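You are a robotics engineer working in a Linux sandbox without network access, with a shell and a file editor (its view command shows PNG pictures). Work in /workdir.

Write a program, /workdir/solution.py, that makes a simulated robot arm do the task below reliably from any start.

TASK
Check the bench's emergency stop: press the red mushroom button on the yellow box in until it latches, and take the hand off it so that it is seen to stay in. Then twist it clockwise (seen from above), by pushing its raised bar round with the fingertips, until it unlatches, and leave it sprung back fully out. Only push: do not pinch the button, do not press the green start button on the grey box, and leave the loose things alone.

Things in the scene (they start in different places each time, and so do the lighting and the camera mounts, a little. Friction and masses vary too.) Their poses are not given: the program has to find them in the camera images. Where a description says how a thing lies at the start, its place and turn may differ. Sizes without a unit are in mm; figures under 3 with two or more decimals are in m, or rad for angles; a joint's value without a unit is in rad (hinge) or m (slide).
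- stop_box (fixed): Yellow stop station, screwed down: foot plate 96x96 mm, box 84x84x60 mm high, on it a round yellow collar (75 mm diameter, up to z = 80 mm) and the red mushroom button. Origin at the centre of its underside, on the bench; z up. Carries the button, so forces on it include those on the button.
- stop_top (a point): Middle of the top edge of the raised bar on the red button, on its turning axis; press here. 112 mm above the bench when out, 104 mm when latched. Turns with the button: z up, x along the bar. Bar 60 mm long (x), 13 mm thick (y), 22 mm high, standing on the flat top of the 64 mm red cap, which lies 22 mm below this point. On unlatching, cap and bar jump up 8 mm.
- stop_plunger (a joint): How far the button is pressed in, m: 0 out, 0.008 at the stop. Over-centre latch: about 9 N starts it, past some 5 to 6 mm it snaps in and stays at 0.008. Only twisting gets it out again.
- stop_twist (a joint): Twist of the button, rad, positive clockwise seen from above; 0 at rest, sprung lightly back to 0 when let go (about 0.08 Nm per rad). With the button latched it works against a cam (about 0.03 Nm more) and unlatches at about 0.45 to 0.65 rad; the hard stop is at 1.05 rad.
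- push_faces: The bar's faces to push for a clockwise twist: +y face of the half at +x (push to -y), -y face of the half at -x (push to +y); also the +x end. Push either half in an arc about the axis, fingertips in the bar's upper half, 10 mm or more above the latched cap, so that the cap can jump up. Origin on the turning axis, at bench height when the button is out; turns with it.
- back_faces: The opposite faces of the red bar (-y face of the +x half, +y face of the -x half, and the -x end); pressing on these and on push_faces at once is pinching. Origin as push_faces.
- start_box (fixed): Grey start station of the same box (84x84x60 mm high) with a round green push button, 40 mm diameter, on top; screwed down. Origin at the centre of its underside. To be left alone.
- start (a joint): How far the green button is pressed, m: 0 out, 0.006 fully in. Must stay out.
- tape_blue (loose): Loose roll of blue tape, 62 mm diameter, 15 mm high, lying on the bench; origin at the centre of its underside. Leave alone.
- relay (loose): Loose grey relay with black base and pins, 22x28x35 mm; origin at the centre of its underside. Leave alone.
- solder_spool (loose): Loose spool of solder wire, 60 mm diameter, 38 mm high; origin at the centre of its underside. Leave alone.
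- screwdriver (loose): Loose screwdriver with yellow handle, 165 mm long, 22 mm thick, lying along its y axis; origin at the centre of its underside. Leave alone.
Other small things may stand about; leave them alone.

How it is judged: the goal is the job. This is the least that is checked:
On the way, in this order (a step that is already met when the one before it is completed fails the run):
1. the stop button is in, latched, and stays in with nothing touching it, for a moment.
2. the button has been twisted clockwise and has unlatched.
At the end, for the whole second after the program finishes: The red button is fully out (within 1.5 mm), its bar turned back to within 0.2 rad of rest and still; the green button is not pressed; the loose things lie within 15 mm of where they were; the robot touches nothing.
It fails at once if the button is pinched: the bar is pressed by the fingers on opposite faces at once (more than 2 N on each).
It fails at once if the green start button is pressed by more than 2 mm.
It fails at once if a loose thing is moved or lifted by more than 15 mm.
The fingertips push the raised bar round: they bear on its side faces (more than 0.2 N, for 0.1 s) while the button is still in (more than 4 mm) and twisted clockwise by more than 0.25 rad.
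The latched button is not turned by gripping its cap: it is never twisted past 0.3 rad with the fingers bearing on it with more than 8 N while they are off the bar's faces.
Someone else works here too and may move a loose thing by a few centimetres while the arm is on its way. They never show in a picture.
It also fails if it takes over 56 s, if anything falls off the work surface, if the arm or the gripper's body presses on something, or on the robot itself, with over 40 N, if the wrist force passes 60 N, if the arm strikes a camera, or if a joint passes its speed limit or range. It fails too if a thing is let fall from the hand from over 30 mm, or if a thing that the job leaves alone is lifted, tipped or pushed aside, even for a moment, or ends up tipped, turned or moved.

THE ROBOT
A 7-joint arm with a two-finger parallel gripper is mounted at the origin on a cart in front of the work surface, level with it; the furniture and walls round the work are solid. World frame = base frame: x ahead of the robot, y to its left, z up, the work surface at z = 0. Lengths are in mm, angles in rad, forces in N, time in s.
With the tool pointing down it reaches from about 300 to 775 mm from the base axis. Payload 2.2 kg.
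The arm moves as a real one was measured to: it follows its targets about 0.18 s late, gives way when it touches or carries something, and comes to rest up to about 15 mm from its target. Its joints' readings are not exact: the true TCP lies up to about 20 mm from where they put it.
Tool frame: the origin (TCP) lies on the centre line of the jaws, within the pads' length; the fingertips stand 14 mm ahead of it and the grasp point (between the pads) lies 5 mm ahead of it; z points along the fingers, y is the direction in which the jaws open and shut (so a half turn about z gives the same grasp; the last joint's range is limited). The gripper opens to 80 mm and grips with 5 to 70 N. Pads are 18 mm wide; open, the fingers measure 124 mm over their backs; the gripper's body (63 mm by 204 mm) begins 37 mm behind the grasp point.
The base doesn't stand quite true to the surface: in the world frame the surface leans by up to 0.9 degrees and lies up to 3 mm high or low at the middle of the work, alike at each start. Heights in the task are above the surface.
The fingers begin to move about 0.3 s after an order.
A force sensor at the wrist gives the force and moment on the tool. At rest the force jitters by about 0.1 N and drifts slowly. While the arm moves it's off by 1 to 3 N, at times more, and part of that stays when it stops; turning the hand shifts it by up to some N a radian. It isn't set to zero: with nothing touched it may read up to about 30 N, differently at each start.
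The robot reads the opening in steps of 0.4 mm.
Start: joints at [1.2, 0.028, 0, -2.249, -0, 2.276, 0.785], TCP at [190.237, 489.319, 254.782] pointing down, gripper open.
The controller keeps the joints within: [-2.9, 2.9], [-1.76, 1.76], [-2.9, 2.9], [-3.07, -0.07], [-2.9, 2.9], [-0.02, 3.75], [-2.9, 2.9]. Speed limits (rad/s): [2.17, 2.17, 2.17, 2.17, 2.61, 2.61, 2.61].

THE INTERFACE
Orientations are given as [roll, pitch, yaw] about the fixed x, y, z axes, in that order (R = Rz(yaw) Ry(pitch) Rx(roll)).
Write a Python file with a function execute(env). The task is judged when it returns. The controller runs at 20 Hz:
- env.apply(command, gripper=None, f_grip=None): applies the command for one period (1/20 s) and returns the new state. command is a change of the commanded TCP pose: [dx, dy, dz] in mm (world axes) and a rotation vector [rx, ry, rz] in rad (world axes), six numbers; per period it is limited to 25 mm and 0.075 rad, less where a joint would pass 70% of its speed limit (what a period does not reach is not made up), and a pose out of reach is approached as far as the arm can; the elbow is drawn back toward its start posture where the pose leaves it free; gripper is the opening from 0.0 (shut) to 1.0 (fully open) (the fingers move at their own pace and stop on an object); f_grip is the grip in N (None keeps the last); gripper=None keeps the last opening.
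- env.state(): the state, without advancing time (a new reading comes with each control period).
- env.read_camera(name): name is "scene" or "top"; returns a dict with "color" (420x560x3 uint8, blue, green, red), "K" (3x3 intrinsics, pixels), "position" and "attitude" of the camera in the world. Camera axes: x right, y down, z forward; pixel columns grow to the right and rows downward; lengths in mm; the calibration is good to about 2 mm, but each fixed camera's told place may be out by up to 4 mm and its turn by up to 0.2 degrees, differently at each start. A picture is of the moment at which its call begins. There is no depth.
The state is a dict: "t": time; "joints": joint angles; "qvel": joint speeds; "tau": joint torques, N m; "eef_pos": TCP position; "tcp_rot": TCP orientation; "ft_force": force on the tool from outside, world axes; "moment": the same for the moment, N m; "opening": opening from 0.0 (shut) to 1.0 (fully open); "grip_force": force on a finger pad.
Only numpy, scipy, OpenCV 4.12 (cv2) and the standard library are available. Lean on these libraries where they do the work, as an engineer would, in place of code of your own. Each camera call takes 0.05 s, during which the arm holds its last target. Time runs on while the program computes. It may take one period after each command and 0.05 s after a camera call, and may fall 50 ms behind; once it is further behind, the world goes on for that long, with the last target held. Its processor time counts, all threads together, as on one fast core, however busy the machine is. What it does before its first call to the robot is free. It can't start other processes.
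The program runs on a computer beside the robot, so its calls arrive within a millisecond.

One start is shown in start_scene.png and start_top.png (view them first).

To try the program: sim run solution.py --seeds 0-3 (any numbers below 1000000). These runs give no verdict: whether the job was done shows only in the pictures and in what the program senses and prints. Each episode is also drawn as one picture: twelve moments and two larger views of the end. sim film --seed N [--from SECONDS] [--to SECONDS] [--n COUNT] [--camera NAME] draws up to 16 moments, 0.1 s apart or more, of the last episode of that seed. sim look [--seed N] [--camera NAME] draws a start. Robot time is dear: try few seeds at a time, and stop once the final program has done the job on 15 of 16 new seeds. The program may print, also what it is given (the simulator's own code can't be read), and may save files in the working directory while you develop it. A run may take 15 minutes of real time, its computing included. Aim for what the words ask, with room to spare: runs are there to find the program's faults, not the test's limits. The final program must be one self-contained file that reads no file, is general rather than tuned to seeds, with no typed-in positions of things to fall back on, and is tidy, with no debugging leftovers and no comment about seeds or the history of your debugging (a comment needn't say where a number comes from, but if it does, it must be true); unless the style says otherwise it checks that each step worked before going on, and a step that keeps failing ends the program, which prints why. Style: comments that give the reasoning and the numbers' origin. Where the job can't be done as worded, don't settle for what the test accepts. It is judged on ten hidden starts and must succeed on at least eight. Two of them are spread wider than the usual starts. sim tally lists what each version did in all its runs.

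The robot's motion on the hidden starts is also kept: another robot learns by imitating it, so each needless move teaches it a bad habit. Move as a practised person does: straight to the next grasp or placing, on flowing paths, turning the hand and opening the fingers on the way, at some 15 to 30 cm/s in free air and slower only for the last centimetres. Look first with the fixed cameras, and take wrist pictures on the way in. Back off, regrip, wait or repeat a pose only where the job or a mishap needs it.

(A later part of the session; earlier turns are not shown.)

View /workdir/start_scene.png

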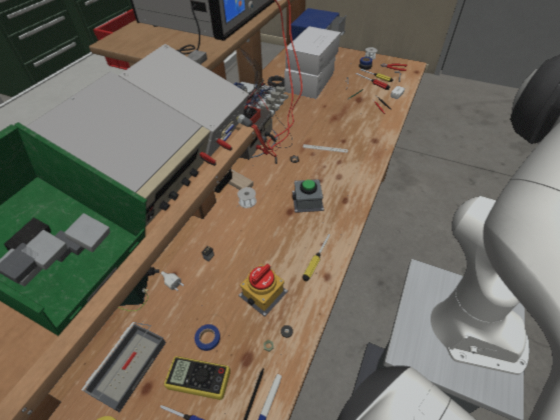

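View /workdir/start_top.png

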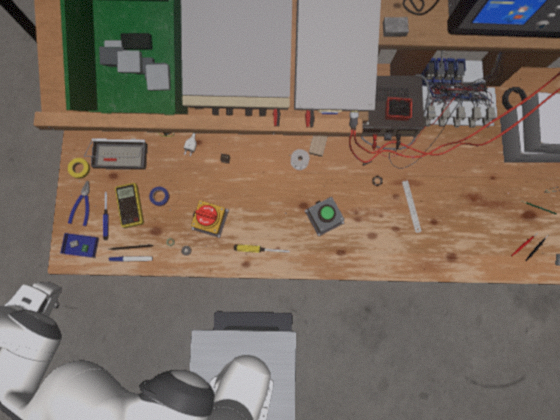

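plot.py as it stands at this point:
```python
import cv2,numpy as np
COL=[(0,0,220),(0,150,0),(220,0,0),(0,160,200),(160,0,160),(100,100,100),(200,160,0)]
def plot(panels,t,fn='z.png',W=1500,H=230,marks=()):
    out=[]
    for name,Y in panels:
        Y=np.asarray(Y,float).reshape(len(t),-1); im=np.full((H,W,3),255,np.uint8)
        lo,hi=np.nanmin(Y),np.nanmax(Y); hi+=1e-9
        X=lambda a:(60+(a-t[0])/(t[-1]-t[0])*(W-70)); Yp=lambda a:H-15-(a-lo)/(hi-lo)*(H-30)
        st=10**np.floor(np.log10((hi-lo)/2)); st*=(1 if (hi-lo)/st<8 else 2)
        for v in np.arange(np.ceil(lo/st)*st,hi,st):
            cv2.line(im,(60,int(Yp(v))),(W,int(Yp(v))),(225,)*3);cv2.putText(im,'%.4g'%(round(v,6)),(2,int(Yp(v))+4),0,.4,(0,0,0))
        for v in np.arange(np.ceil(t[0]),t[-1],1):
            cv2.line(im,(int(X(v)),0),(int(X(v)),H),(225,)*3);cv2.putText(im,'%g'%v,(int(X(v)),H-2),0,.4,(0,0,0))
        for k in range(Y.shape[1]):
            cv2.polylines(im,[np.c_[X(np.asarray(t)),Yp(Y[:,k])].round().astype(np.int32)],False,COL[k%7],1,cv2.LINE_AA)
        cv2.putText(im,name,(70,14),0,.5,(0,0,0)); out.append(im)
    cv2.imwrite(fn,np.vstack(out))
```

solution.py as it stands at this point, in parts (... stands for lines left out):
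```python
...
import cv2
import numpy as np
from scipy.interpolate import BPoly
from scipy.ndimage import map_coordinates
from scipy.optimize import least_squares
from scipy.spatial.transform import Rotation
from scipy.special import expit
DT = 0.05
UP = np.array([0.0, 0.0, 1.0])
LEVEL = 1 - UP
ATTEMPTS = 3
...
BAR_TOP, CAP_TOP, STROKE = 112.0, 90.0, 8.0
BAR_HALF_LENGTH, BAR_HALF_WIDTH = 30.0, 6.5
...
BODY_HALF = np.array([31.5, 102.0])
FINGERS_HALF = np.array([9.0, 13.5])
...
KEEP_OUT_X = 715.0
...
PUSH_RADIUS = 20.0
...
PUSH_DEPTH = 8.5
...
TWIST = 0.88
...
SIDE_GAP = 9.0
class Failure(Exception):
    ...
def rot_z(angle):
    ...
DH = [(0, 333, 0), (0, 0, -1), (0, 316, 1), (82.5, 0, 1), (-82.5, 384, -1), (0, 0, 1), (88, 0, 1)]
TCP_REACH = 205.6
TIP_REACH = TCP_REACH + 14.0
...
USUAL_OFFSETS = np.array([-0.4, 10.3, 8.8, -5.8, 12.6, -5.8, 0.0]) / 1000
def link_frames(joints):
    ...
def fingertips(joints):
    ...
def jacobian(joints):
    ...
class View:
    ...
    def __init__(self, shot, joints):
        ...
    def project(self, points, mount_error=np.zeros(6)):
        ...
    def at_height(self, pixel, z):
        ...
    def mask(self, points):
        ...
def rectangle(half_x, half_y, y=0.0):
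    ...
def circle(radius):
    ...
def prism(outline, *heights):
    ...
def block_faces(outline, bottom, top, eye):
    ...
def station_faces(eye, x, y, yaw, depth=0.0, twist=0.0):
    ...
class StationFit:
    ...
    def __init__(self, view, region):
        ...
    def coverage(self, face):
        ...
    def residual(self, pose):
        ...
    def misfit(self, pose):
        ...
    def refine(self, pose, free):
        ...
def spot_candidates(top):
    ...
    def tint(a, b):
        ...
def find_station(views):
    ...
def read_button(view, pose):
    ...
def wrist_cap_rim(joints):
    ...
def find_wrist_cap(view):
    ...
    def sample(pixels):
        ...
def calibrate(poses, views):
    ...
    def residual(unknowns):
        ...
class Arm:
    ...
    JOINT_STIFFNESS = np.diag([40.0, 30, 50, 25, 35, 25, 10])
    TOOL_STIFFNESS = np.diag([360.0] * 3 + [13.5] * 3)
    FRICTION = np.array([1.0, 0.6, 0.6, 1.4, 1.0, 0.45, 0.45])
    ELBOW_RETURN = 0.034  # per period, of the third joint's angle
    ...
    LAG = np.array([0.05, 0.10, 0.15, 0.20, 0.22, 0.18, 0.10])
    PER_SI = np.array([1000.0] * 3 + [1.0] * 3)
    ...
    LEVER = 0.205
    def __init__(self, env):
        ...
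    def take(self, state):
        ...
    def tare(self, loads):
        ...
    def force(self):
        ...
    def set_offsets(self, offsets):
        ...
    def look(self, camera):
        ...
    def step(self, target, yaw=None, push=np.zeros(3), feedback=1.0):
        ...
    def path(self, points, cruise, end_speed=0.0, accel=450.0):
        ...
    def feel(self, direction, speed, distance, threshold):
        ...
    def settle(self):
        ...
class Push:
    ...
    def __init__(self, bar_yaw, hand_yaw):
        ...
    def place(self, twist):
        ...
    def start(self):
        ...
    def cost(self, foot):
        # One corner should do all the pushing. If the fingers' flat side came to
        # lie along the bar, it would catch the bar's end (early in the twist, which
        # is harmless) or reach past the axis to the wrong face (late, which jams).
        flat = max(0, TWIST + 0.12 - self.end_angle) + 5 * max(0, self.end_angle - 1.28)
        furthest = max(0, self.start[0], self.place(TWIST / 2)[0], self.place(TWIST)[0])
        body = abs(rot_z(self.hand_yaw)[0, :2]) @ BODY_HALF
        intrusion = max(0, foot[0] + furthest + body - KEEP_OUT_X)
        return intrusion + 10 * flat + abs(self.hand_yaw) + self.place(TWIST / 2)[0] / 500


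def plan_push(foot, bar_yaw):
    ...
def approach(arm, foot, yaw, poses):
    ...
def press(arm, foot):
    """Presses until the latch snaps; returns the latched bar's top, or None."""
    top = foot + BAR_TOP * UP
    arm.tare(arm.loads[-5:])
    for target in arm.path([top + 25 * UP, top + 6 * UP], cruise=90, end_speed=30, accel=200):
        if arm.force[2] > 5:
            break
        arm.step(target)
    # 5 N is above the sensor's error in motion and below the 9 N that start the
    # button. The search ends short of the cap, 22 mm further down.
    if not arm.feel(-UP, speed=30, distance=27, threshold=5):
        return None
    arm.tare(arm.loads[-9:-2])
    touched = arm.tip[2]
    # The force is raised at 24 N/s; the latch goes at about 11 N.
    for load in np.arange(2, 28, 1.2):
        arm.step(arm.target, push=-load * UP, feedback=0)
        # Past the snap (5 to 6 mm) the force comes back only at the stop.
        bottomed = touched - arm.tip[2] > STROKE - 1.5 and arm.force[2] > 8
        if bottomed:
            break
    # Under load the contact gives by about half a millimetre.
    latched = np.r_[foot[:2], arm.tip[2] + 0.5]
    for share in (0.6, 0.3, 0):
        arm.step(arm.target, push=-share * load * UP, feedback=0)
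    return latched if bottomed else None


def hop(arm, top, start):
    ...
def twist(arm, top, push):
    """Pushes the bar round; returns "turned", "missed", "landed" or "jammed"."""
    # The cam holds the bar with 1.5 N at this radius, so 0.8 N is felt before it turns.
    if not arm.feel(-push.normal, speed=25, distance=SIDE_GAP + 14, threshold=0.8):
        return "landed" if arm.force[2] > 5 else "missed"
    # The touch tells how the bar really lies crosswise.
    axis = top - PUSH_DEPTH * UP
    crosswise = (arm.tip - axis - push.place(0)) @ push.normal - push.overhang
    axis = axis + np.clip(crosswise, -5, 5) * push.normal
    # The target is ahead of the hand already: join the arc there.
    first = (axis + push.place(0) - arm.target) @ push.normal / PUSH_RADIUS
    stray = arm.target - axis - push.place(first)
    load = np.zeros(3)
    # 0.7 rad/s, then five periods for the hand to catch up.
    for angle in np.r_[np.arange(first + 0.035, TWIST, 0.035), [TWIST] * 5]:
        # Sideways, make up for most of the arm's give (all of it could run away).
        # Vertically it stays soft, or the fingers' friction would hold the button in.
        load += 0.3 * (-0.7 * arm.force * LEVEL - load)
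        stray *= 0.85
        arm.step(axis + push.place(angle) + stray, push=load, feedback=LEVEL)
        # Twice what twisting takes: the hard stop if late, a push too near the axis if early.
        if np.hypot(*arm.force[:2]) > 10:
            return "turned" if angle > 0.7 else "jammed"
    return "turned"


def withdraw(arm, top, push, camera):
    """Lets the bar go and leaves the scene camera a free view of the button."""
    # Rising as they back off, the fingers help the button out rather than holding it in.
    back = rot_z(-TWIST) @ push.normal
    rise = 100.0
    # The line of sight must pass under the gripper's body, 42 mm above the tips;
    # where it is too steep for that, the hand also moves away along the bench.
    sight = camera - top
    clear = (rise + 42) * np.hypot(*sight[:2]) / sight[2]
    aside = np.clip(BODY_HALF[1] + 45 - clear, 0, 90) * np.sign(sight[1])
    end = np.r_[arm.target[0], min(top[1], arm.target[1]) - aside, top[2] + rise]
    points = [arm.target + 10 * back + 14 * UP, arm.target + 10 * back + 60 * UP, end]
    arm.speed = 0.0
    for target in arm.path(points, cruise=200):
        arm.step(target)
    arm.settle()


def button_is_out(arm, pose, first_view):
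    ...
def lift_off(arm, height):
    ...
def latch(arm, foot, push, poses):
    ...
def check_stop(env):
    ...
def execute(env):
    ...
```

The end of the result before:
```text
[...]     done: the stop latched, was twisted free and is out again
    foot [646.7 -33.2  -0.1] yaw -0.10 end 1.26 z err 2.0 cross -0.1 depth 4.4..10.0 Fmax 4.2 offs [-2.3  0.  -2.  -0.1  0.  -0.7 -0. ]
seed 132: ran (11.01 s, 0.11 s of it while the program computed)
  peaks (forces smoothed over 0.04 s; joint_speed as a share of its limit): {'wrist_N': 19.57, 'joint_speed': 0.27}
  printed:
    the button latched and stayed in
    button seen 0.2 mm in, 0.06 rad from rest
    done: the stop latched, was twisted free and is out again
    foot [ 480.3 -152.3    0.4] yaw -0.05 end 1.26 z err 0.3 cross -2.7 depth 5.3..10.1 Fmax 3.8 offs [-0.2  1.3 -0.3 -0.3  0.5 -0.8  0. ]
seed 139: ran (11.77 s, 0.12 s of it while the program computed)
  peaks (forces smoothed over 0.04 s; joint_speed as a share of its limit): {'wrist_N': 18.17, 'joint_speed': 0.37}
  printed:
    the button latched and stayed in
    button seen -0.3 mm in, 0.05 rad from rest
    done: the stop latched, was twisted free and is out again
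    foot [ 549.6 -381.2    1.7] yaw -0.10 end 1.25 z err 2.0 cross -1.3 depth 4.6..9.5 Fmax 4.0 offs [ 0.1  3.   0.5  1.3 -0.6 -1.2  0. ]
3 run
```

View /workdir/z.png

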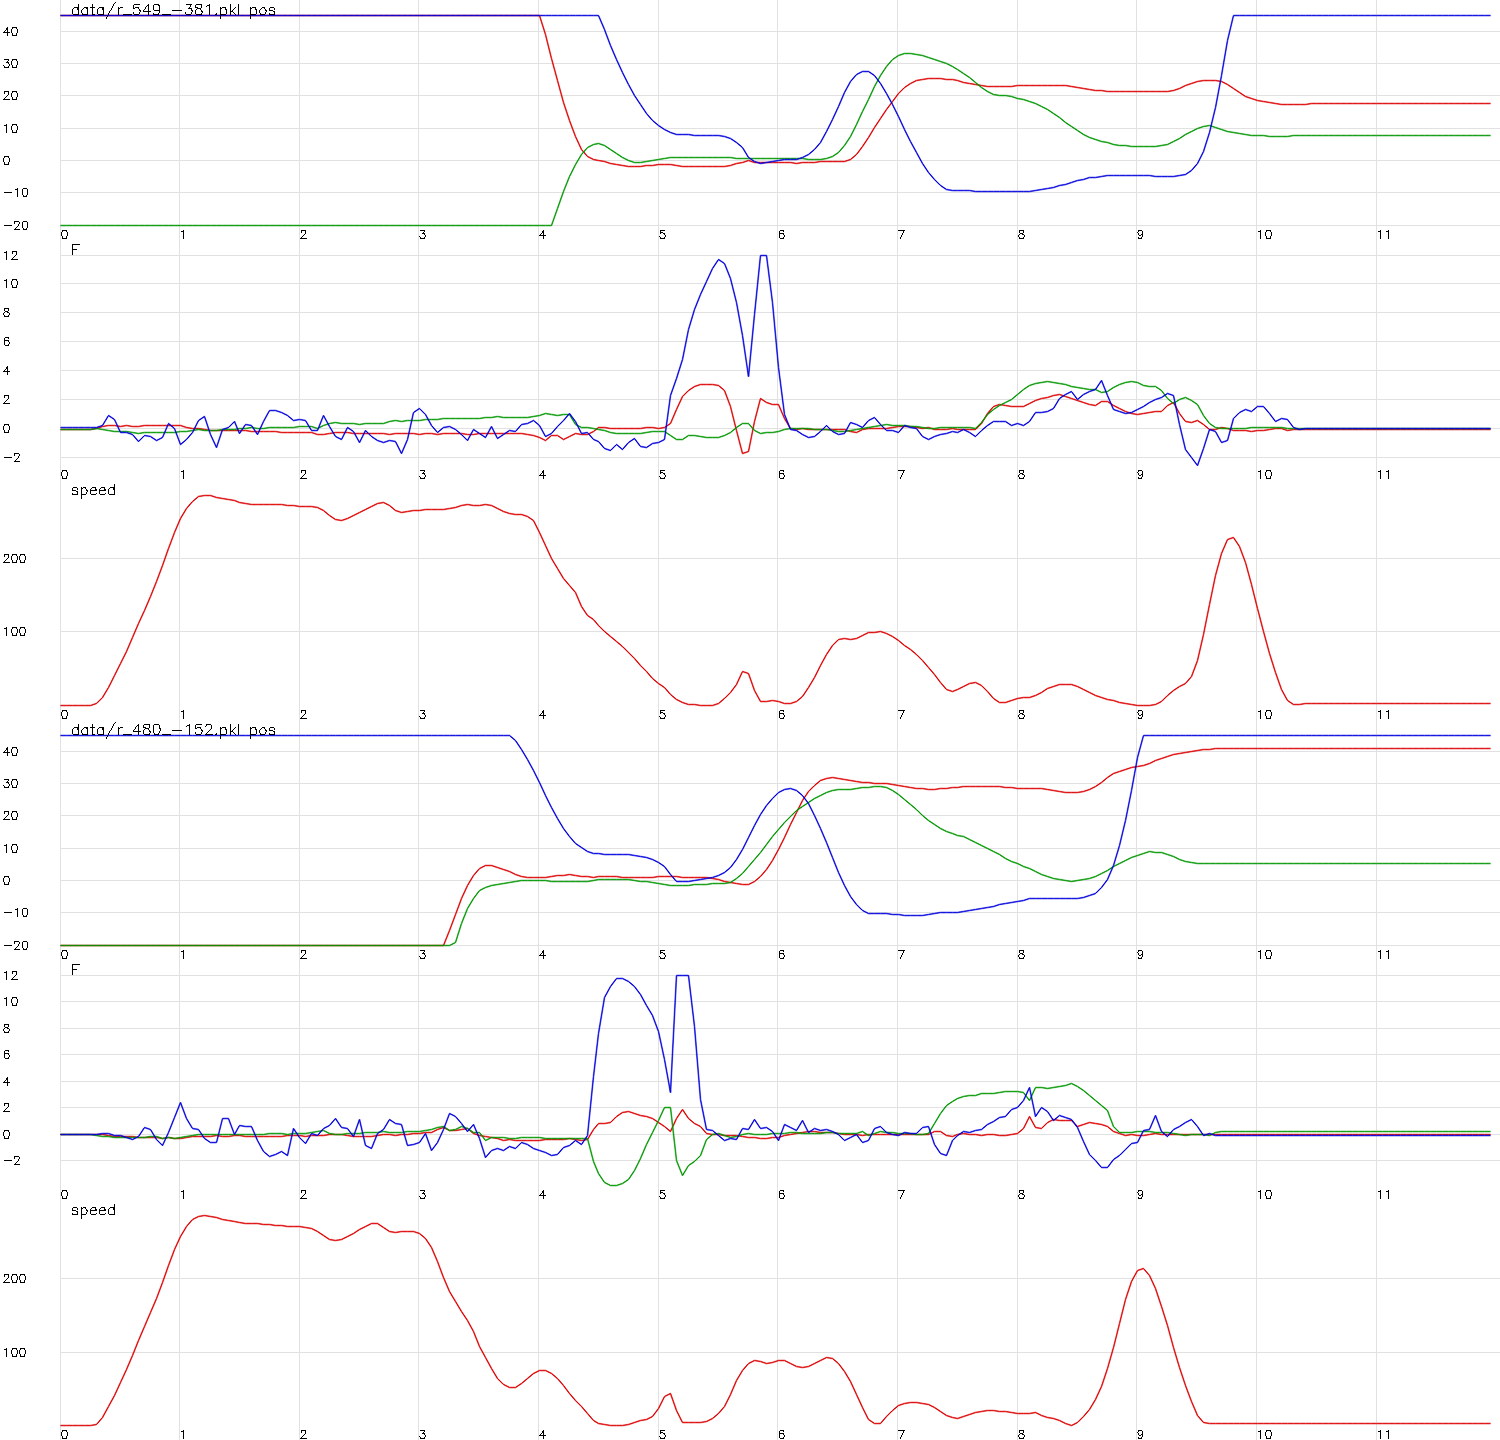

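```bash
cd /workdir; python3 - <<'E'
s=open('solution.py').read()
def rep(a,b):
    global s
    assert s.count(a)==1,a
    s=s.replace(a,b)
rep("""    load = np.zeros(3)
    # 0.7 rad/s, then five periods for the hand to catch up.
    for angle in np.r_[np.arange(first + 0.035, TWIST, 0.035), [TWIST] * 5]:""","""    load = -2.0 * push.normal  # ready for the cam, so that the hand does not stall
    # 0.6 rad/s, then four periods for the hand to catch up.
    for angle in np.r_[np.arange(first + 0.03, TWIST, 0.03), [TWIST] * 4]:""")
open('solution.py','w').write(s)
E
cat solution.py wrap.txt > dev.py;  sim run dev.py --seeds 139,109,150 | grep -v drawn
cat > v7.py <<'E'
import pickle,numpy as np,sys
from plot import plot
TH=[];Z=[];F=[]
for f in sys.argv[1:]:
    I,log,pics=pickle.load(open(f,'rb')); p=I['push'];R=np.array([p['along'],p['normal'],[0,0,1]]).T
    T=[l for l in log if l[0] in('twist','withdraw')]; i=[l[3]@p['normal']>.8 for l in T].index(True); T=T[i:i+42]
    c=np.array([(l[2]+p['corner']-I['top'])@R for l in T]); c[:,1]-=c[0,1]-6.5
    th=-np.arctan2(c[:,1],c[:,0])+np.arcsin(6.5/np.hypot(c[:,0],c[:,1])); TH.append(th);Z.append(c[:,2].clip(-20,3));F.append([l[3][2] for l in T])
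    print(f,'t(.25-.45)',((th[:th.argmax()]>.25)&(th[:th.argmax()]<.45)).sum()*.05,'max',th.max().round(2),'r',np.hypot(c[:30,0],c[:30,1]).min().round(1),np.hypot(c[:30,0],c[:30,1]).max().round(1))
plot([('theta',np.array(TH).T),('z',np.array(Z).T),('Fz',np.array(F).T)],np.arange(42)*.05,H=300)
E
python3 v7.py $(ls -t data/r_* | head -5)
```

View /workdir/z.png

```text
seed 139: ran (11.87 s, 0.12 s of it while the program computed)
  peaks (forces smoothed over 0.04 s; joint_speed as a share of its limit): {'wrist_N': 18.17, 'joint_speed': 0.37}
  printed:
    the button latched and stayed in
    button seen -0.3 mm in, 0.04 rad from rest
    done: the stop latched, was twisted free and is out again
    foot [ 549.6 -381.2    1.7] yaw -0.10 end 1.25 z err 2.0 cross -1.3 depth 5.2..9.5 Fmax 3.7 offs [ 0.1  3.   0.5  1.3 -0.6 -1.2  0. ]
seed 109: ran (11.92 s, 0.12 s of it while the program computed)
  peaks (forces smoothed over 0.04 s; joint_speed as a share of its limit): {'wrist_N': 18.97, 'joint_speed': 0.39}
  printed:
    the button latched and stayed in
    button seen -0.3 mm in, 0.04 rad from rest
    done: the stop latched, was twisted free and is out again
    foot [ 598.4 -357.8    0.3] yaw -0.20 end 1.27 z err 3.6 cross -0.9 depth 3.3..7.7 Fmax 4.5 offs [-2.   2.5 -1.3  0.1 -0.2 -0.7  0. ]
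seed 150: ran (10.25 s, 0.1 s of it while the program computed)
  peaks (forces smoothed over 0.04 s; joint_speed as a share of its limit): {'wrist_N': 18.19, 'joint_speed': 0.26}
  printed:
    the button latched and stayed in
    button seen -0.0 mm in, 0.05 rad from rest
    done: the stop latched, was twisted free and is out again
    foot [429.5 172.7  -0.8] yaw 0.10 end 1.03 z err -1.2 cross -2.1 depth 4.8..7.7 Fmax 4.0 offs [-1.4 -0.1 -1.3  1.9 -0.1 -0.3  0. ]
3 run
data/r_598_-357.pkl t(.25-.45) 0.2 max 0.81 r 19.8 21.5
data/r_549_-381.pkl t(.25-.45) 0.2 max 0.85 r 19.9 20.8
data/r_429_172.pkl t(.25-.45) 0.2 max 0.87 r 18.9 21.9
data/r_480_-152.pkl t(.25-.45) 0.2 max 0.85 r 20.0 24.0
data/r_646_-33.pkl t(.25-.45) 0.2 max 0.87 r 19.9 25.6
```

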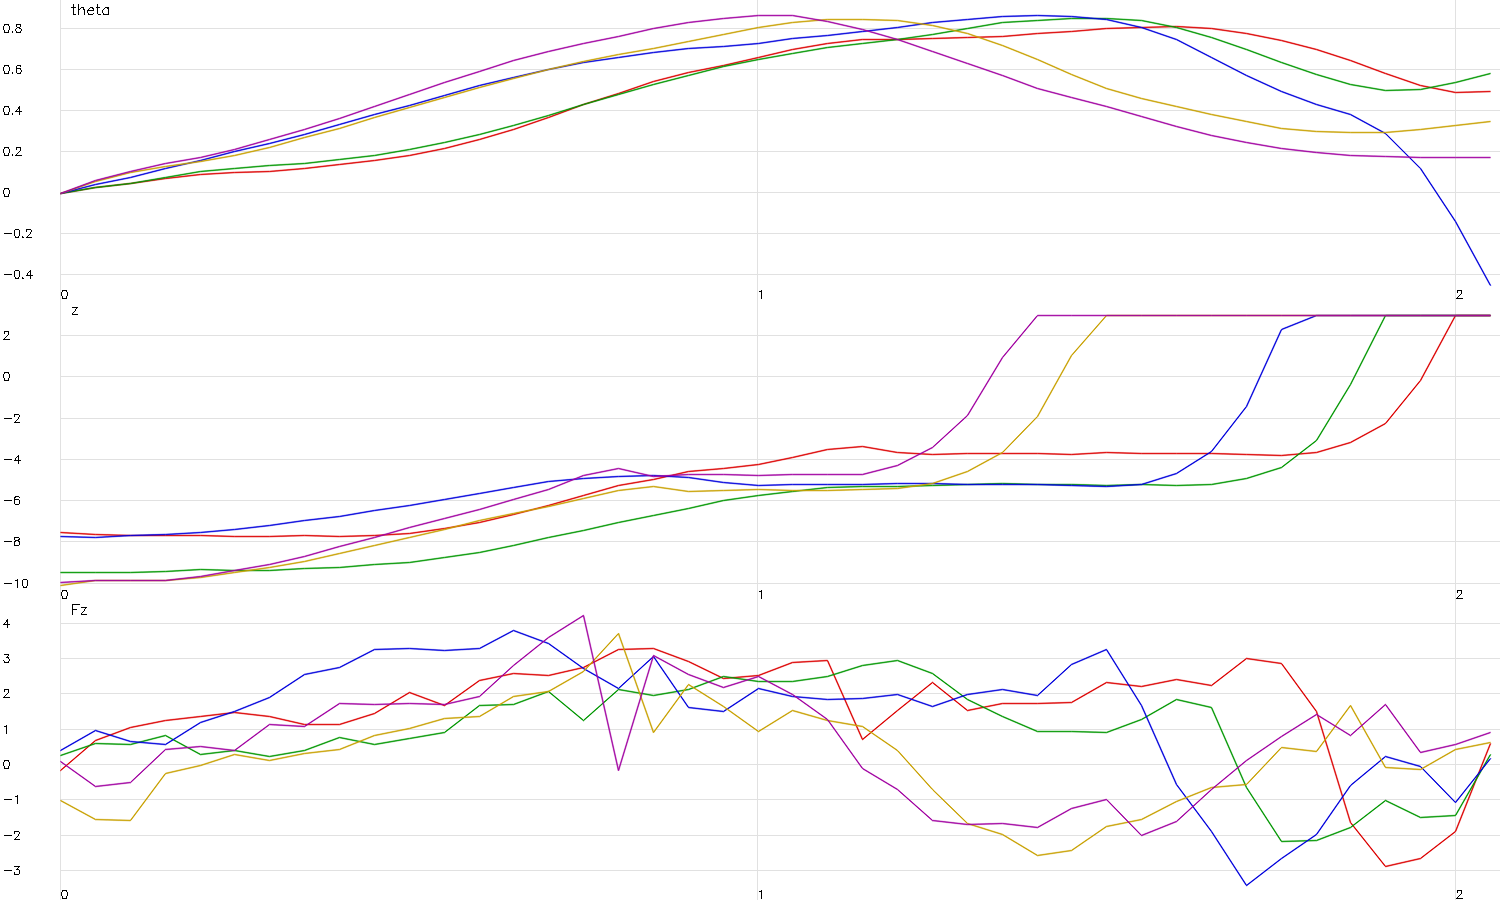

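```bash
cd /workdir; sed -i 's/# 0.6 rad\/s, then/# 0.5 rad\/s, then/; s/first + 0.03, TWIST, 0.03/first + 0.025, TWIST, 0.025/' solution.py
cat > inj.txt <<'E'
_cal=calibrate;_pp=plan_push;PP=[]
def plan_push(*a):
    PP.append(_pp(*a)); return PP[0]
def calibrate(*a):
    o,f=_cal(*a); p=PP[0]
    e=(-12*p.normal if f[1]<-300 else 13*p.along if f[1]>100 else -8*p.along-10*UP)
    return o,f+e
E
cat solution.py inj.txt > dev2.py; sim run dev2.py --seeds 139,150,132 | grep -v drawn
```

```text
seed 139: ran (13.02 s, 0.12 s of it while the program computed)
  peaks (forces smoothed over 0.04 s; joint_speed as a share of its limit): {'wrist_N': 17.57, 'joint_speed': 0.37}
  printed:
    the button latched and stayed in
    the button is still in (push: landed)
    button seen -0.3 mm in, 0.04 rad from rest
    done: the stop latched, was twisted free and is out again
seed 150: ran (12.95 s, 0.1 s of it while the program computed)
  peaks (forces smoothed over 0.04 s; joint_speed as a share of its limit): {'wrist_N': 22.88, 'joint_speed': 0.27}
  printed:
    the button latched and stayed in
    the button is still in (push: missed)
    button seen -0.1 mm in, 0.05 rad from rest
    done: the stop latched, was twisted free and is out again
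seed 132: ran (10.96 s, 0.11 s of it while the program computed)
  peaks (forces smoothed over 0.04 s; joint_speed as a share of its limit): {'wrist_N': 15.19, 'joint_speed': 0.27}
  printed:
    the button latched and stayed in
    button seen 0.3 mm in, 0.06 rad from rest
    done: the stop latched, was twisted free and is out again
3 run
```

```bash
cd /workdir; python3 - <<'E'
s=open('solution.py').read()
def rep(a,b):
    global s
    assert s.count(a)==1,a
    s=s.replace(a,b)
rep("""    # The line of sight must pass under the gripper's body, 42 mm above the tips;
    # where it is too steep for that, the hand also moves away along the bench.
    sight = camera - top
    clear = (rise + 42) * np.hypot(*sight[:2]) / sight[2]
    aside = np.clip(BODY_HALF[1] + 45 - clear, 0, 90) * np.sign(sight[1])
""","""    # The camera, up on the left, must see the cap (and 15 mm round it) under the
    # gripper's body, which begins 46 mm above the tips. Where it looks down too
    # steeply for that, the hand also moves to the right.
    sight = camera - top
    clear = (rise + 46) * np.hypot(*sight[:2]) / sight[2]
    aside = np.clip(BODY_HALF[1] + 32 + 15 - clear, 0, 90)
""")
rep("""        return intrusion + 10""","""        # The shelf counts most; ties go to the straighter hand and the nearer half.
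        return intrusion + 10""")
rep("""    # Past the snap""","""    # Past the snap""") if False else None
open('solution.py','w').write(s)
E
sed -n '/the task$/,$p' solution.py; awk 'length>110' solution.py; sim run solution.py --seeds 1000-1007 | grep -v drawn
```

```text
# ------------------------------------------------------------------ the task

class Push:
    """The geometry of pushing one half of the bar with the hand at a fixed yaw."""

    def __init__(self, bar_yaw, hand_yaw):
        self.hand_yaw = hand_yaw
        self.along, self.normal, _ = rot_z(bar_yaw).T
        corners = prism(rectangle(*FINGERS_HALF), 0) @ rot_z(hand_yaw).T
        # The corner that leads at the end of the twist, and how far the bar has
        # turned away from the fingers' flat side by then.
        self.corner = corners[np.argmin(corners @ rot_z(-TWIST) @ self.normal)]
        self.end_angle = (hand_yaw - bar_yaw + TWIST) % (np.pi / 2)
        # How far another corner stands ahead of it at the start; normally nothing.
        self.overhang = self.corner @ self.normal - np.min(corners @ self.normal)

    def place(self, twist):
        """Where the fingertips are, from the axis, while they hold the bar at `twist`."""
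        return rot_z(-twist) @ (PUSH_RADIUS * self.along + BAR_HALF_WIDTH * self.normal) - self.corner

    @property
    def start(self):
        return self.place(0) + (self.overhang + SIDE_GAP) * self.normal

    def cost(self, foot):
        # One corner should do all the pushing. If the fingers' flat side came to
        # lie along the bar, it would catch the bar's end (early in the twist, which
        # is harmless) or reach past the axis to the wrong face (late, which jams).
        flat = max(0, TWIST + 0.12 - self.end_angle) + 5 * max(0, self.end_angle - 1.28)
        furthest = max(0, self.start[0], self.place(TWIST / 2)[0], self.place(TWIST)[0])
        body = abs(rot_z(self.hand_yaw)[0, :2]) @ BODY_HALF
        intrusion = max(0, foot[0] + furthest + body - KEEP_OUT_X)
        # The shelf counts most; ties go to the straighter hand and the nearer half.
        return intrusion + 10 * flat + abs(self.hand_yaw) + self.place(TWIST / 2)[0] / 500


def plan_push(foot, bar_yaw):
    """Chooses the half to push and the hand's yaw, its long side roughly along the bench."""
    options = [Push(bar_yaw + half, yaw) for half in (0, np.pi) for yaw in np.linspace(-0.8, 0.8, 33)]
    return min(options, key=lambda push: push.cost(foot))


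def approach(arm, foot, yaw, poses):
    """Flies over the button, calibrating on the way down; returns the station's foot."""
    # One curve, level at first and vertical at last, well above all on the bench.
    above = np.r_[foot[:2], arm.target[2]]
    targets = arm.path([above, foot + (BAR_TOP + 50) * UP], cruise=270, end_speed=90, accel=400)
    share = np.minimum(1, np.arange(1, len(targets) + 1) / (0.8 * len(targets)))
    yaws = arm.yaw + (yaw - arm.yaw) * share ** 2 * (3 - 2 * share)
    # A picture takes a period, so it replaces a step and the hand keeps its pace.
    cameras = {len(targets) - 6: "scene", len(targets) - 3: "top"}
    views = {}
    for i, (target, turned) in enumerate(zip(targets, yaws)):
        if i in cameras:
            views[cameras[i]] = arm.look(cameras[i])
        else:
            arm.step(target, turned)
    result = calibrate(poses, views)
    if result is None:
        arm.settle()
        result = calibrate(poses, {name: arm.look(name) for name in views})
    if result is None:
        raise Failure("neither camera shows the wrist, so the hand cannot be placed")
    offsets, foot = result
    arm.set_offsets(offsets)
    return foot


def press(arm, foot):
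    """Presses until the latch snaps; returns the latched bar's top, or None."""
    top = foot + BAR_TOP * UP
    arm.tare(arm.loads[-5:])
    for target in arm.path([top + 25 * UP, top + 6 * UP], cruise=90, end_speed=30, accel=200):
        if arm.force[2] > 5:
            break
        arm.step(target)
    # 5 N is above the sensor's error in motion and below the 9 N that start the
    # button. The search ends short of the cap, 22 mm further down.
    if not arm.feel(-UP, speed=30, distance=27, threshold=5):
        return None
    arm.tare(arm.loads[-9:-2])
    touched = arm.tip[2]
    # The force is raised at 24 N/s; the latch goes at about 11 N.
    for load in np.arange(2, 28, 1.2):
        arm.step(arm.target, push=-load * UP, feedback=0)
        # Past the snap (5 to 6 mm) the force comes back only at the stop.
        bottomed = touched - arm.tip[2] > STROKE - 1.5 and arm.force[2] > 8
        if bottomed:
            break
    # Under load the contact gives by about half a millimetre.
    latched = np.r_[foot[:2], arm.tip[2] + 0.5]
    for share in (0.6, 0.3, 0):
        arm.step(arm.target, push=-share * load * UP, feedback=0)
    return latched if bottomed else None


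def hop(arm, top, start):
    """Lifts the hand clear of the bar and brings it down beside it, at `start`.

    Returns "followed" if the button came up with the fingers, "landed" if they
    came down on it, else "clear". Meanwhile it is untouched for about 1.5 s.
    """
    lift = np.r_[arm.target[:2], top[2]]
    over = np.r_[start[:2], top[2]]
    points = [lift + 26 * UP, lift + 32 * UP, over + 32 * UP, over + 15 * UP, start]
    arm.speed, risen, followed = 0.0, False, False
    for target in arm.path(points, cruise=85, end_speed=15, accel=250):
        arm.step(target)
        height = arm.tip[2] - top[2]
        if risen and followed:
            return "followed"
        if risen and arm.force[2] > 5:
            return "landed"
        # An unlatched button would press on the rising fingers with about 9 N.
        followed |= not risen and height > 3 and arm.force[2] > 5
        risen |= height > STROKE + 2
    return "clear"


def twist(arm, top, push):
    """Pushes the bar round; returns "turned", "missed", "landed" or "jammed"."""
    # The cam holds the bar with 1.5 N at this radius, so 0.8 N is felt before it turns.
    if not arm.feel(-push.normal, speed=25, distance=SIDE_GAP + 14, threshold=0.8):
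        return "landed" if arm.force[2] > 5 else "missed"
    # The touch tells how the bar really lies crosswise.
    axis = top - PUSH_DEPTH * UP
    crosswise = (arm.tip - axis - push.place(0)) @ push.normal - push.overhang
    axis = axis + np.clip(crosswise, -5, 5) * push.normal
    # The target is ahead of the hand already: join the arc there.
    first = (axis + push.place(0) - arm.target) @ push.normal / PUSH_RADIUS
    stray = arm.target - axis - push.place(first)
    load = -2.0 * push.normal  # ready for the cam, so that the hand does not stall
    # 0.5 rad/s, then four periods for the hand to catch up.
    for angle in np.r_[np.arange(first + 0.025, TWIST, 0.025), [TWIST] * 4]:
        # Sideways, make up for most of the arm's give (all of it could run away).
        # Vertically it stays soft, or the fingers' friction would hold the button in.
        load += 0.3 * (-0.7 * arm.force * LEVEL - load)
        stray *= 0.85
        arm.step(axis + push.place(angle) + stray, push=load, feedback=LEVEL)
        # Twice what twisting takes: the hard stop if late, a push too near the axis if early.
        if np.hypot(*arm.force[:2]) > 10:
            return "turned" if angle > 0.7 else "jammed"
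    return "turned"


def withdraw(arm, top, push, camera):
    """Lets the bar go and leaves the scene camera a free view of the button."""
    # Rising as they back off, the fingers help the button out rather than holding it in.
    back = rot_z(-TWIST) @ push.normal
    rise = 100.0
    # The camera, up on the left, must see the cap (and 15 mm round it) under the
    # gripper's body, which begins 46 mm above the tips. Where it looks down too
    # steeply for that, the hand also moves to the right.
    sight = camera - top
    clear = (rise + 46) * np.hypot(*sight[:2]) / sight[2]
    aside = np.clip(BODY_HALF[1] + 32 + 15 - clear, 0, 90)
    end = np.r_[arm.target[0], min(top[1], arm.target[1]) - aside, top[2] + rise]
    points = [arm.target + 10 * back + 14 * UP, arm.target + 10 * back + 60 * UP, end]
    arm.speed = 0.0
    for target in arm.path(points, cruise=200):
        arm.step(target)
    arm.settle()


def button_is_out(arm, pose, first_view):
    """Compares the button with the first picture, which cancels the drawing's errors."""
    at_first = read_button(first_view, pose)
    for _ in range(ATTEMPTS):
        depth, turn, extra_misfit = read_button(arm.look("scene"), pose) - at_first
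        if extra_misfit < 0.1 and abs(turn) < 0.15:
            print(f"button seen {depth:.1f} mm in, {turn:.2f} rad from rest")
            return depth < 3
        # Hidden by the arm, or the bar still swings: give it room and time.
        for target in arm.path([arm.target + [-15, -35, 25]], cruise=150):
            arm.step(target)
        arm.settle()
    raise Failure("the button cannot be seen at rest")


def lift_off(arm, height):
    """Straight up, before another attempt."""
    arm.speed = 0.0
    for target in arm.path([np.r_[arm.target[:2], height]], cruise=120):
        arm.step(target)
    arm.settle()


def latch(arm, foot, push, poses):
    """Latches the button and hops beside the bar; returns its top and hop()'s word."""
    for _ in range(ATTEMPTS):
        foot = approach(arm, foot, push.hand_yaw, poses)
        top = press(arm, foot)
        if top is not None:
            arrival = hop(arm, top, top + push.start - PUSH_DEPTH * UP)
            if arrival != "followed":
                return top, arrival
        print("the button did not latch")
        lift_off(arm, foot[2] + BAR_TOP + 90)
    raise Failure("the button does not latch")


def check_stop(env):
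    arm = Arm(env)
    views = {name: arm.look(name) for name in ("scene", "top")}
    poses = find_station(views)
    x, y, bar_yaw = (poses["scene"][:3] + poses["top"][:3]) / 2
    foot = np.array([x, y, 0.0])
    push = plan_push(foot, bar_yaw)

    top, arrival = latch(arm, foot, push, poses)
    print("the button latched and stayed in")

    for attempt in range(ATTEMPTS):
        if attempt:
            arrival = hop(arm, top, top + push.start - PUSH_DEPTH * UP)
        outcome = twist(arm, top, push) if arrival == "clear" else "landed"
        if outcome in ("turned", "jammed"):
            withdraw(arm, top, push, views["scene"].origin)
            if button_is_out(arm, poses["scene"], views["scene"]):
                return
        print(f"the button is still in (push: {outcome})")
        # Each mishap tells which way the bar really lies. A full turn without effect
        # means that the fingers ran off its end.
        top = top + 5 * {"landed": push.normal, "jammed": push.along}.get(outcome, -push.along)
    lift_off(arm, top[2] + 100)
    raise Failure("the button does not unlatch")


def execute(env):
    try:
        check_stop(env)
        print("done: the stop latched, was twisted free and is out again")
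    except Failure as reason:
        print(f"stopped: {reason}")
seed 1000: ran (12.03 s, 0.13 s of it while the program computed)
  peaks (forces smoothed over 0.04 s; joint_speed as a share of its limit): {'wrist_N': 17.44, 'joint_speed': 0.35}
  printed:
    the button latched and stayed in
    button seen -0.3 mm in, 0.07 rad from rest
    done: the stop latched, was twisted free and is out again
seed 1001: ran (11.37 s, 0.12 s of it while the program computed)
  peaks (forces smoothed over 0.04 s; joint_speed as a share of its limit): {'wrist_N': 19.25, 'joint_speed': 0.26}
  printed:
    the button latched and stayed in
    button seen -0.2 mm in, 0.05 rad from rest
    done: the stop latched, was twisted free and is out again
seed 1002: ran (10.84 s, 0.14 s of it while the program computed)
  peaks (forces smoothed over 0.04 s; joint_speed as a share of its limit): {'wrist_N': 19.27, 'joint_speed': 0.22}
  printed:
    the button latched and stayed in
    button seen 0.9 mm in, 0.04 rad from rest
    done: the stop latched, was twisted free and is out again
seed 1003: ran (11.19 s, 0.09 s of it while the program computed)
  peaks (forces smoothed over 0.04 s; joint_speed as a share of its limit): {'wrist_N': 17.37, 'joint_speed': 0.25}
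  printed:
    the button latched and stayed in
    button seen -0.1 mm in, 0.03 rad from rest
    done: the stop latched, was twisted free and is out again
seed 1004: ran (10.92 s, 0.12 s of it while the program computed)
  peaks (forces smoothed over 0.04 s; joint_speed as a share of its limit): {'wrist_N': 19.69, 'joint_speed': 0.21}
  printed:
    the button latched and stayed in
    button seen 0.0 mm in, 0.06 rad from rest
    done: the stop latched, was twisted free and is out again
seed 1005: ran (11.02 s, 0.12 s of it while the program computed)
  peaks (forces smoothed over 0.04 s; joint_speed as a share of its limit): {'wrist_N': 17.33, 'joint_speed': 0.22}
  printed:
    the button latched and stayed in
    button seen -0.1 mm in, 0.05 rad from rest
    done: the stop latched, was twisted free and is out again
seed 1006: ran (11.35 s, 0.1 s of it while the program computed)
  peaks (forces smoothed over 0.04 s; joint_speed as a share of its limit): {'wrist_N': 18.83, 'joint_speed': 0.3}
  printed:
    the button latched and stayed in
    button seen 0.1 mm in, 0.07 rad from rest
    done: the stop latched, was twisted free and is out again
seed 1007: ran (11.57 s, 0.12 s of it while the program computed)
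  peaks (forces smoothed over 0.04 s; joint_speed as a share of its limit): {'wrist_N': 17.38, 'joint_speed': 0.3}
  printed:
    the button latched and stayed in
    button seen -0.2 mm in, 0.06 rad from rest
    done: the stop latched, was twisted free and is out again
8 run
```

```bash
cd /workdir; sim run solution.py --seeds 1008-1015 > out.txt; grep -v drawn out.txt | grep -v "latched and stayed\|printed"; sim tally | tail -4; cp $(grep "seed 1012 drawn" out.txt | awk '{print $NF}') z.png
python3 - <<'E'
import cv2,glob,numpy as np
ims=[]
for s in range(1000,1016):
    im=cv2.imread(glob.glob('pics/film_*_%d.png'%s)[0]); ims.append(cv2.resize(im[675:1125,680:1080],None,fx=1,fy=1))
cv2.imwrite('m.png',np.vstack([np.hstack(ims[i:i+4]) for i in range(0,16,4)]))
E
```

View /workdir/m.png

```text
seed 1008: ran (11.92 s, 0.12 s of it while the program computed)
  peaks (forces smoothed over 0.04 s; joint_speed as a share of its limit): {'wrist_N': 19.47, 'joint_speed': 0.35}
    button seen 0.2 mm in, 0.04 rad from rest
    done: the stop latched, was twisted free and is out again
seed 1009: ran (11.36 s, 0.11 s of it while the program computed)
  peaks (forces smoothed over 0.04 s; joint_speed as a share of its limit): {'wrist_N': 18.18, 'joint_speed': 0.28}
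    button seen 0.7 mm in, 0.08 rad from rest
    done: the stop latched, was twisted free and is out again
seed 1010: ran (11.07 s, 0.12 s of it while the program computed)
  peaks (forces smoothed over 0.04 s; joint_speed as a share of its limit): {'wrist_N': 18.49, 'joint_speed': 0.24}
    button seen -0.1 mm in, 0.06 rad from rest
    done: the stop latched, was twisted free and is out again
seed 1011: ran (11.97 s, 0.12 s of it while the program computed)
  peaks (forces smoothed over 0.04 s; joint_speed as a share of its limit): {'wrist_N': 16.46, 'joint_speed': 0.34}
    button seen 0.2 mm in, 0.03 rad from rest
    done: the stop latched, was twisted free and is out again
seed 1012: ran (11.56 s, 0.11 s of it while the program computed)
  peaks (forces smoothed over 0.04 s; joint_speed as a share of its limit): {'wrist_N': 17.78, 'joint_speed': 0.33}
    button seen 0.1 mm in, 0.03 rad from rest
    done: the stop latched, was twisted free and is out again
seed 1013: ran (11.04 s, 0.09 s of it while the program computed)
  peaks (forces smoothed over 0.04 s; joint_speed as a share of its limit): {'wrist_N': 19.52, 'joint_speed': 0.23}
    button seen 0.3 mm in, 0.05 rad from rest
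    done: the stop latched, was twisted free and is out again
seed 1014: ran (11.42 s, 0.12 s of it while the program computed)
  peaks (forces smoothed over 0.04 s; joint_speed as a share of its limit): {'wrist_N': 19.03, 'joint_speed': 0.28}
    button seen -0.0 mm in, 0.06 rad from rest
    done: the stop latched, was twisted free and is out again
seed 1015: ran (11.61 s, 0.11 s of it while the program computed)
  peaks (forces smoothed over 0.04 s; joint_speed as a share of its limit): {'wrist_N': 17.1, 'joint_speed': 0.29}
    button seen 0.1 mm in, 0.05 rad from rest
    done: the stop latched, was twisted free and is out again
8 run
version 10, dev.py: 3 runs, on seeds 106,132,139; peak wrist force 20 N, highest fall 0 mm, largest shift of a thing to be left alone 0 mm
version 11, dev.py: 3 runs, on seeds 109,139,150; peak wrist force 19 N, highest fall 0 mm, largest shift of a thing to be left alone 0 mm
version 12, dev2.py: 3 runs, on seeds 132,139,150; peak wrist force 23 N, highest fall 0 mm, largest shift of a thing to be left alone 0 mm
version 13, solution.py as it stands: 16 runs, on seeds 1000-1015; peak wrist force 20 N, highest fall 0 mm, largest shift of a thing to be left alone 0 mm
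```

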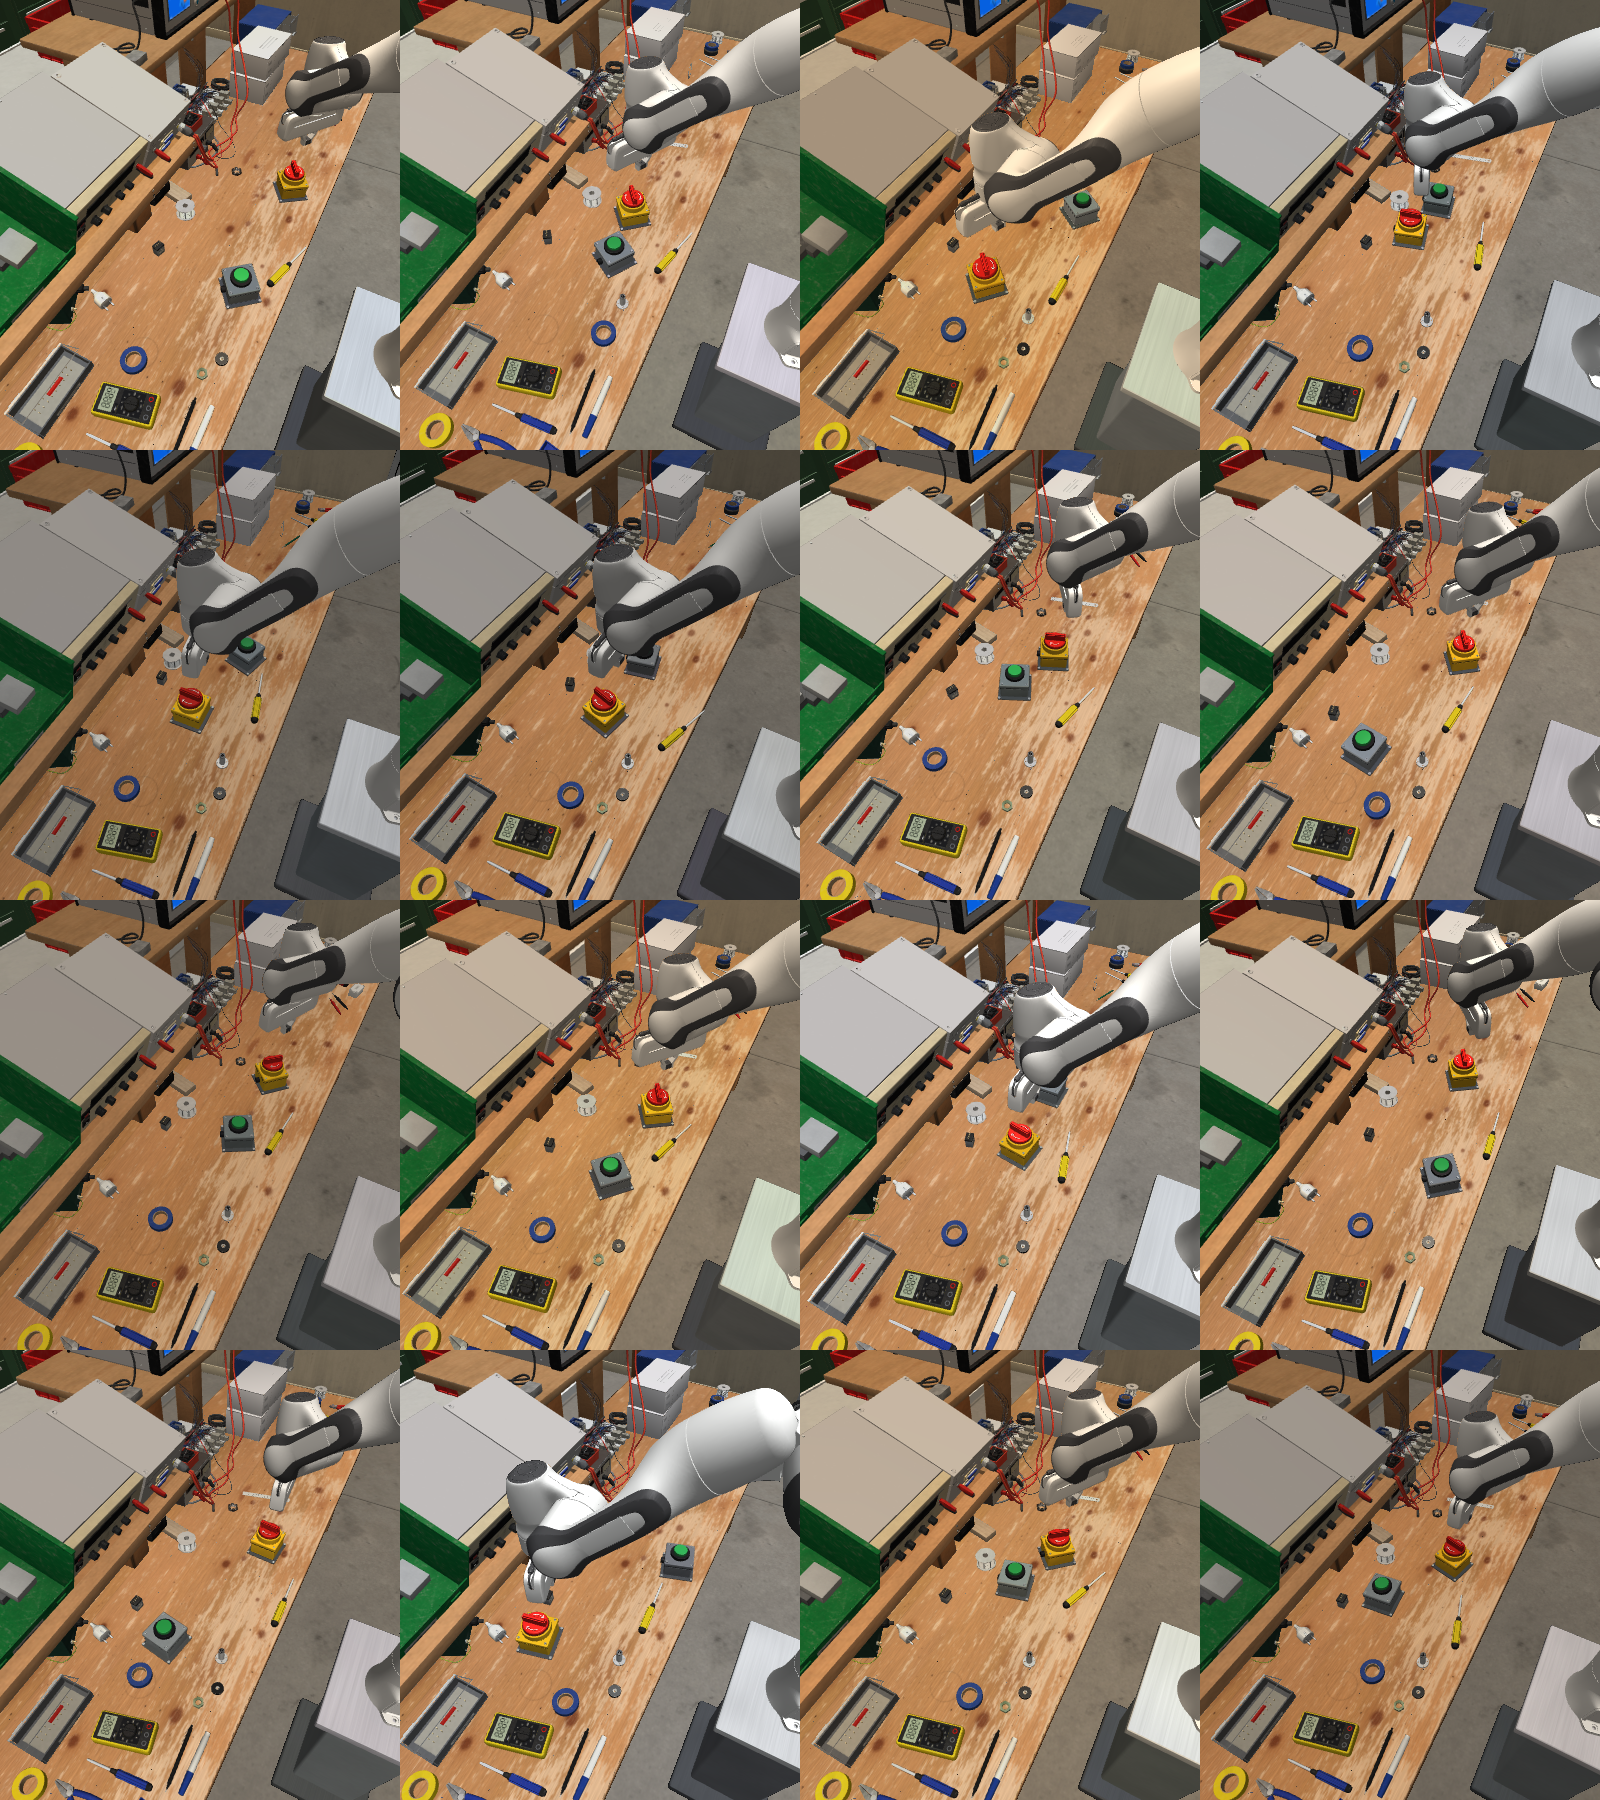

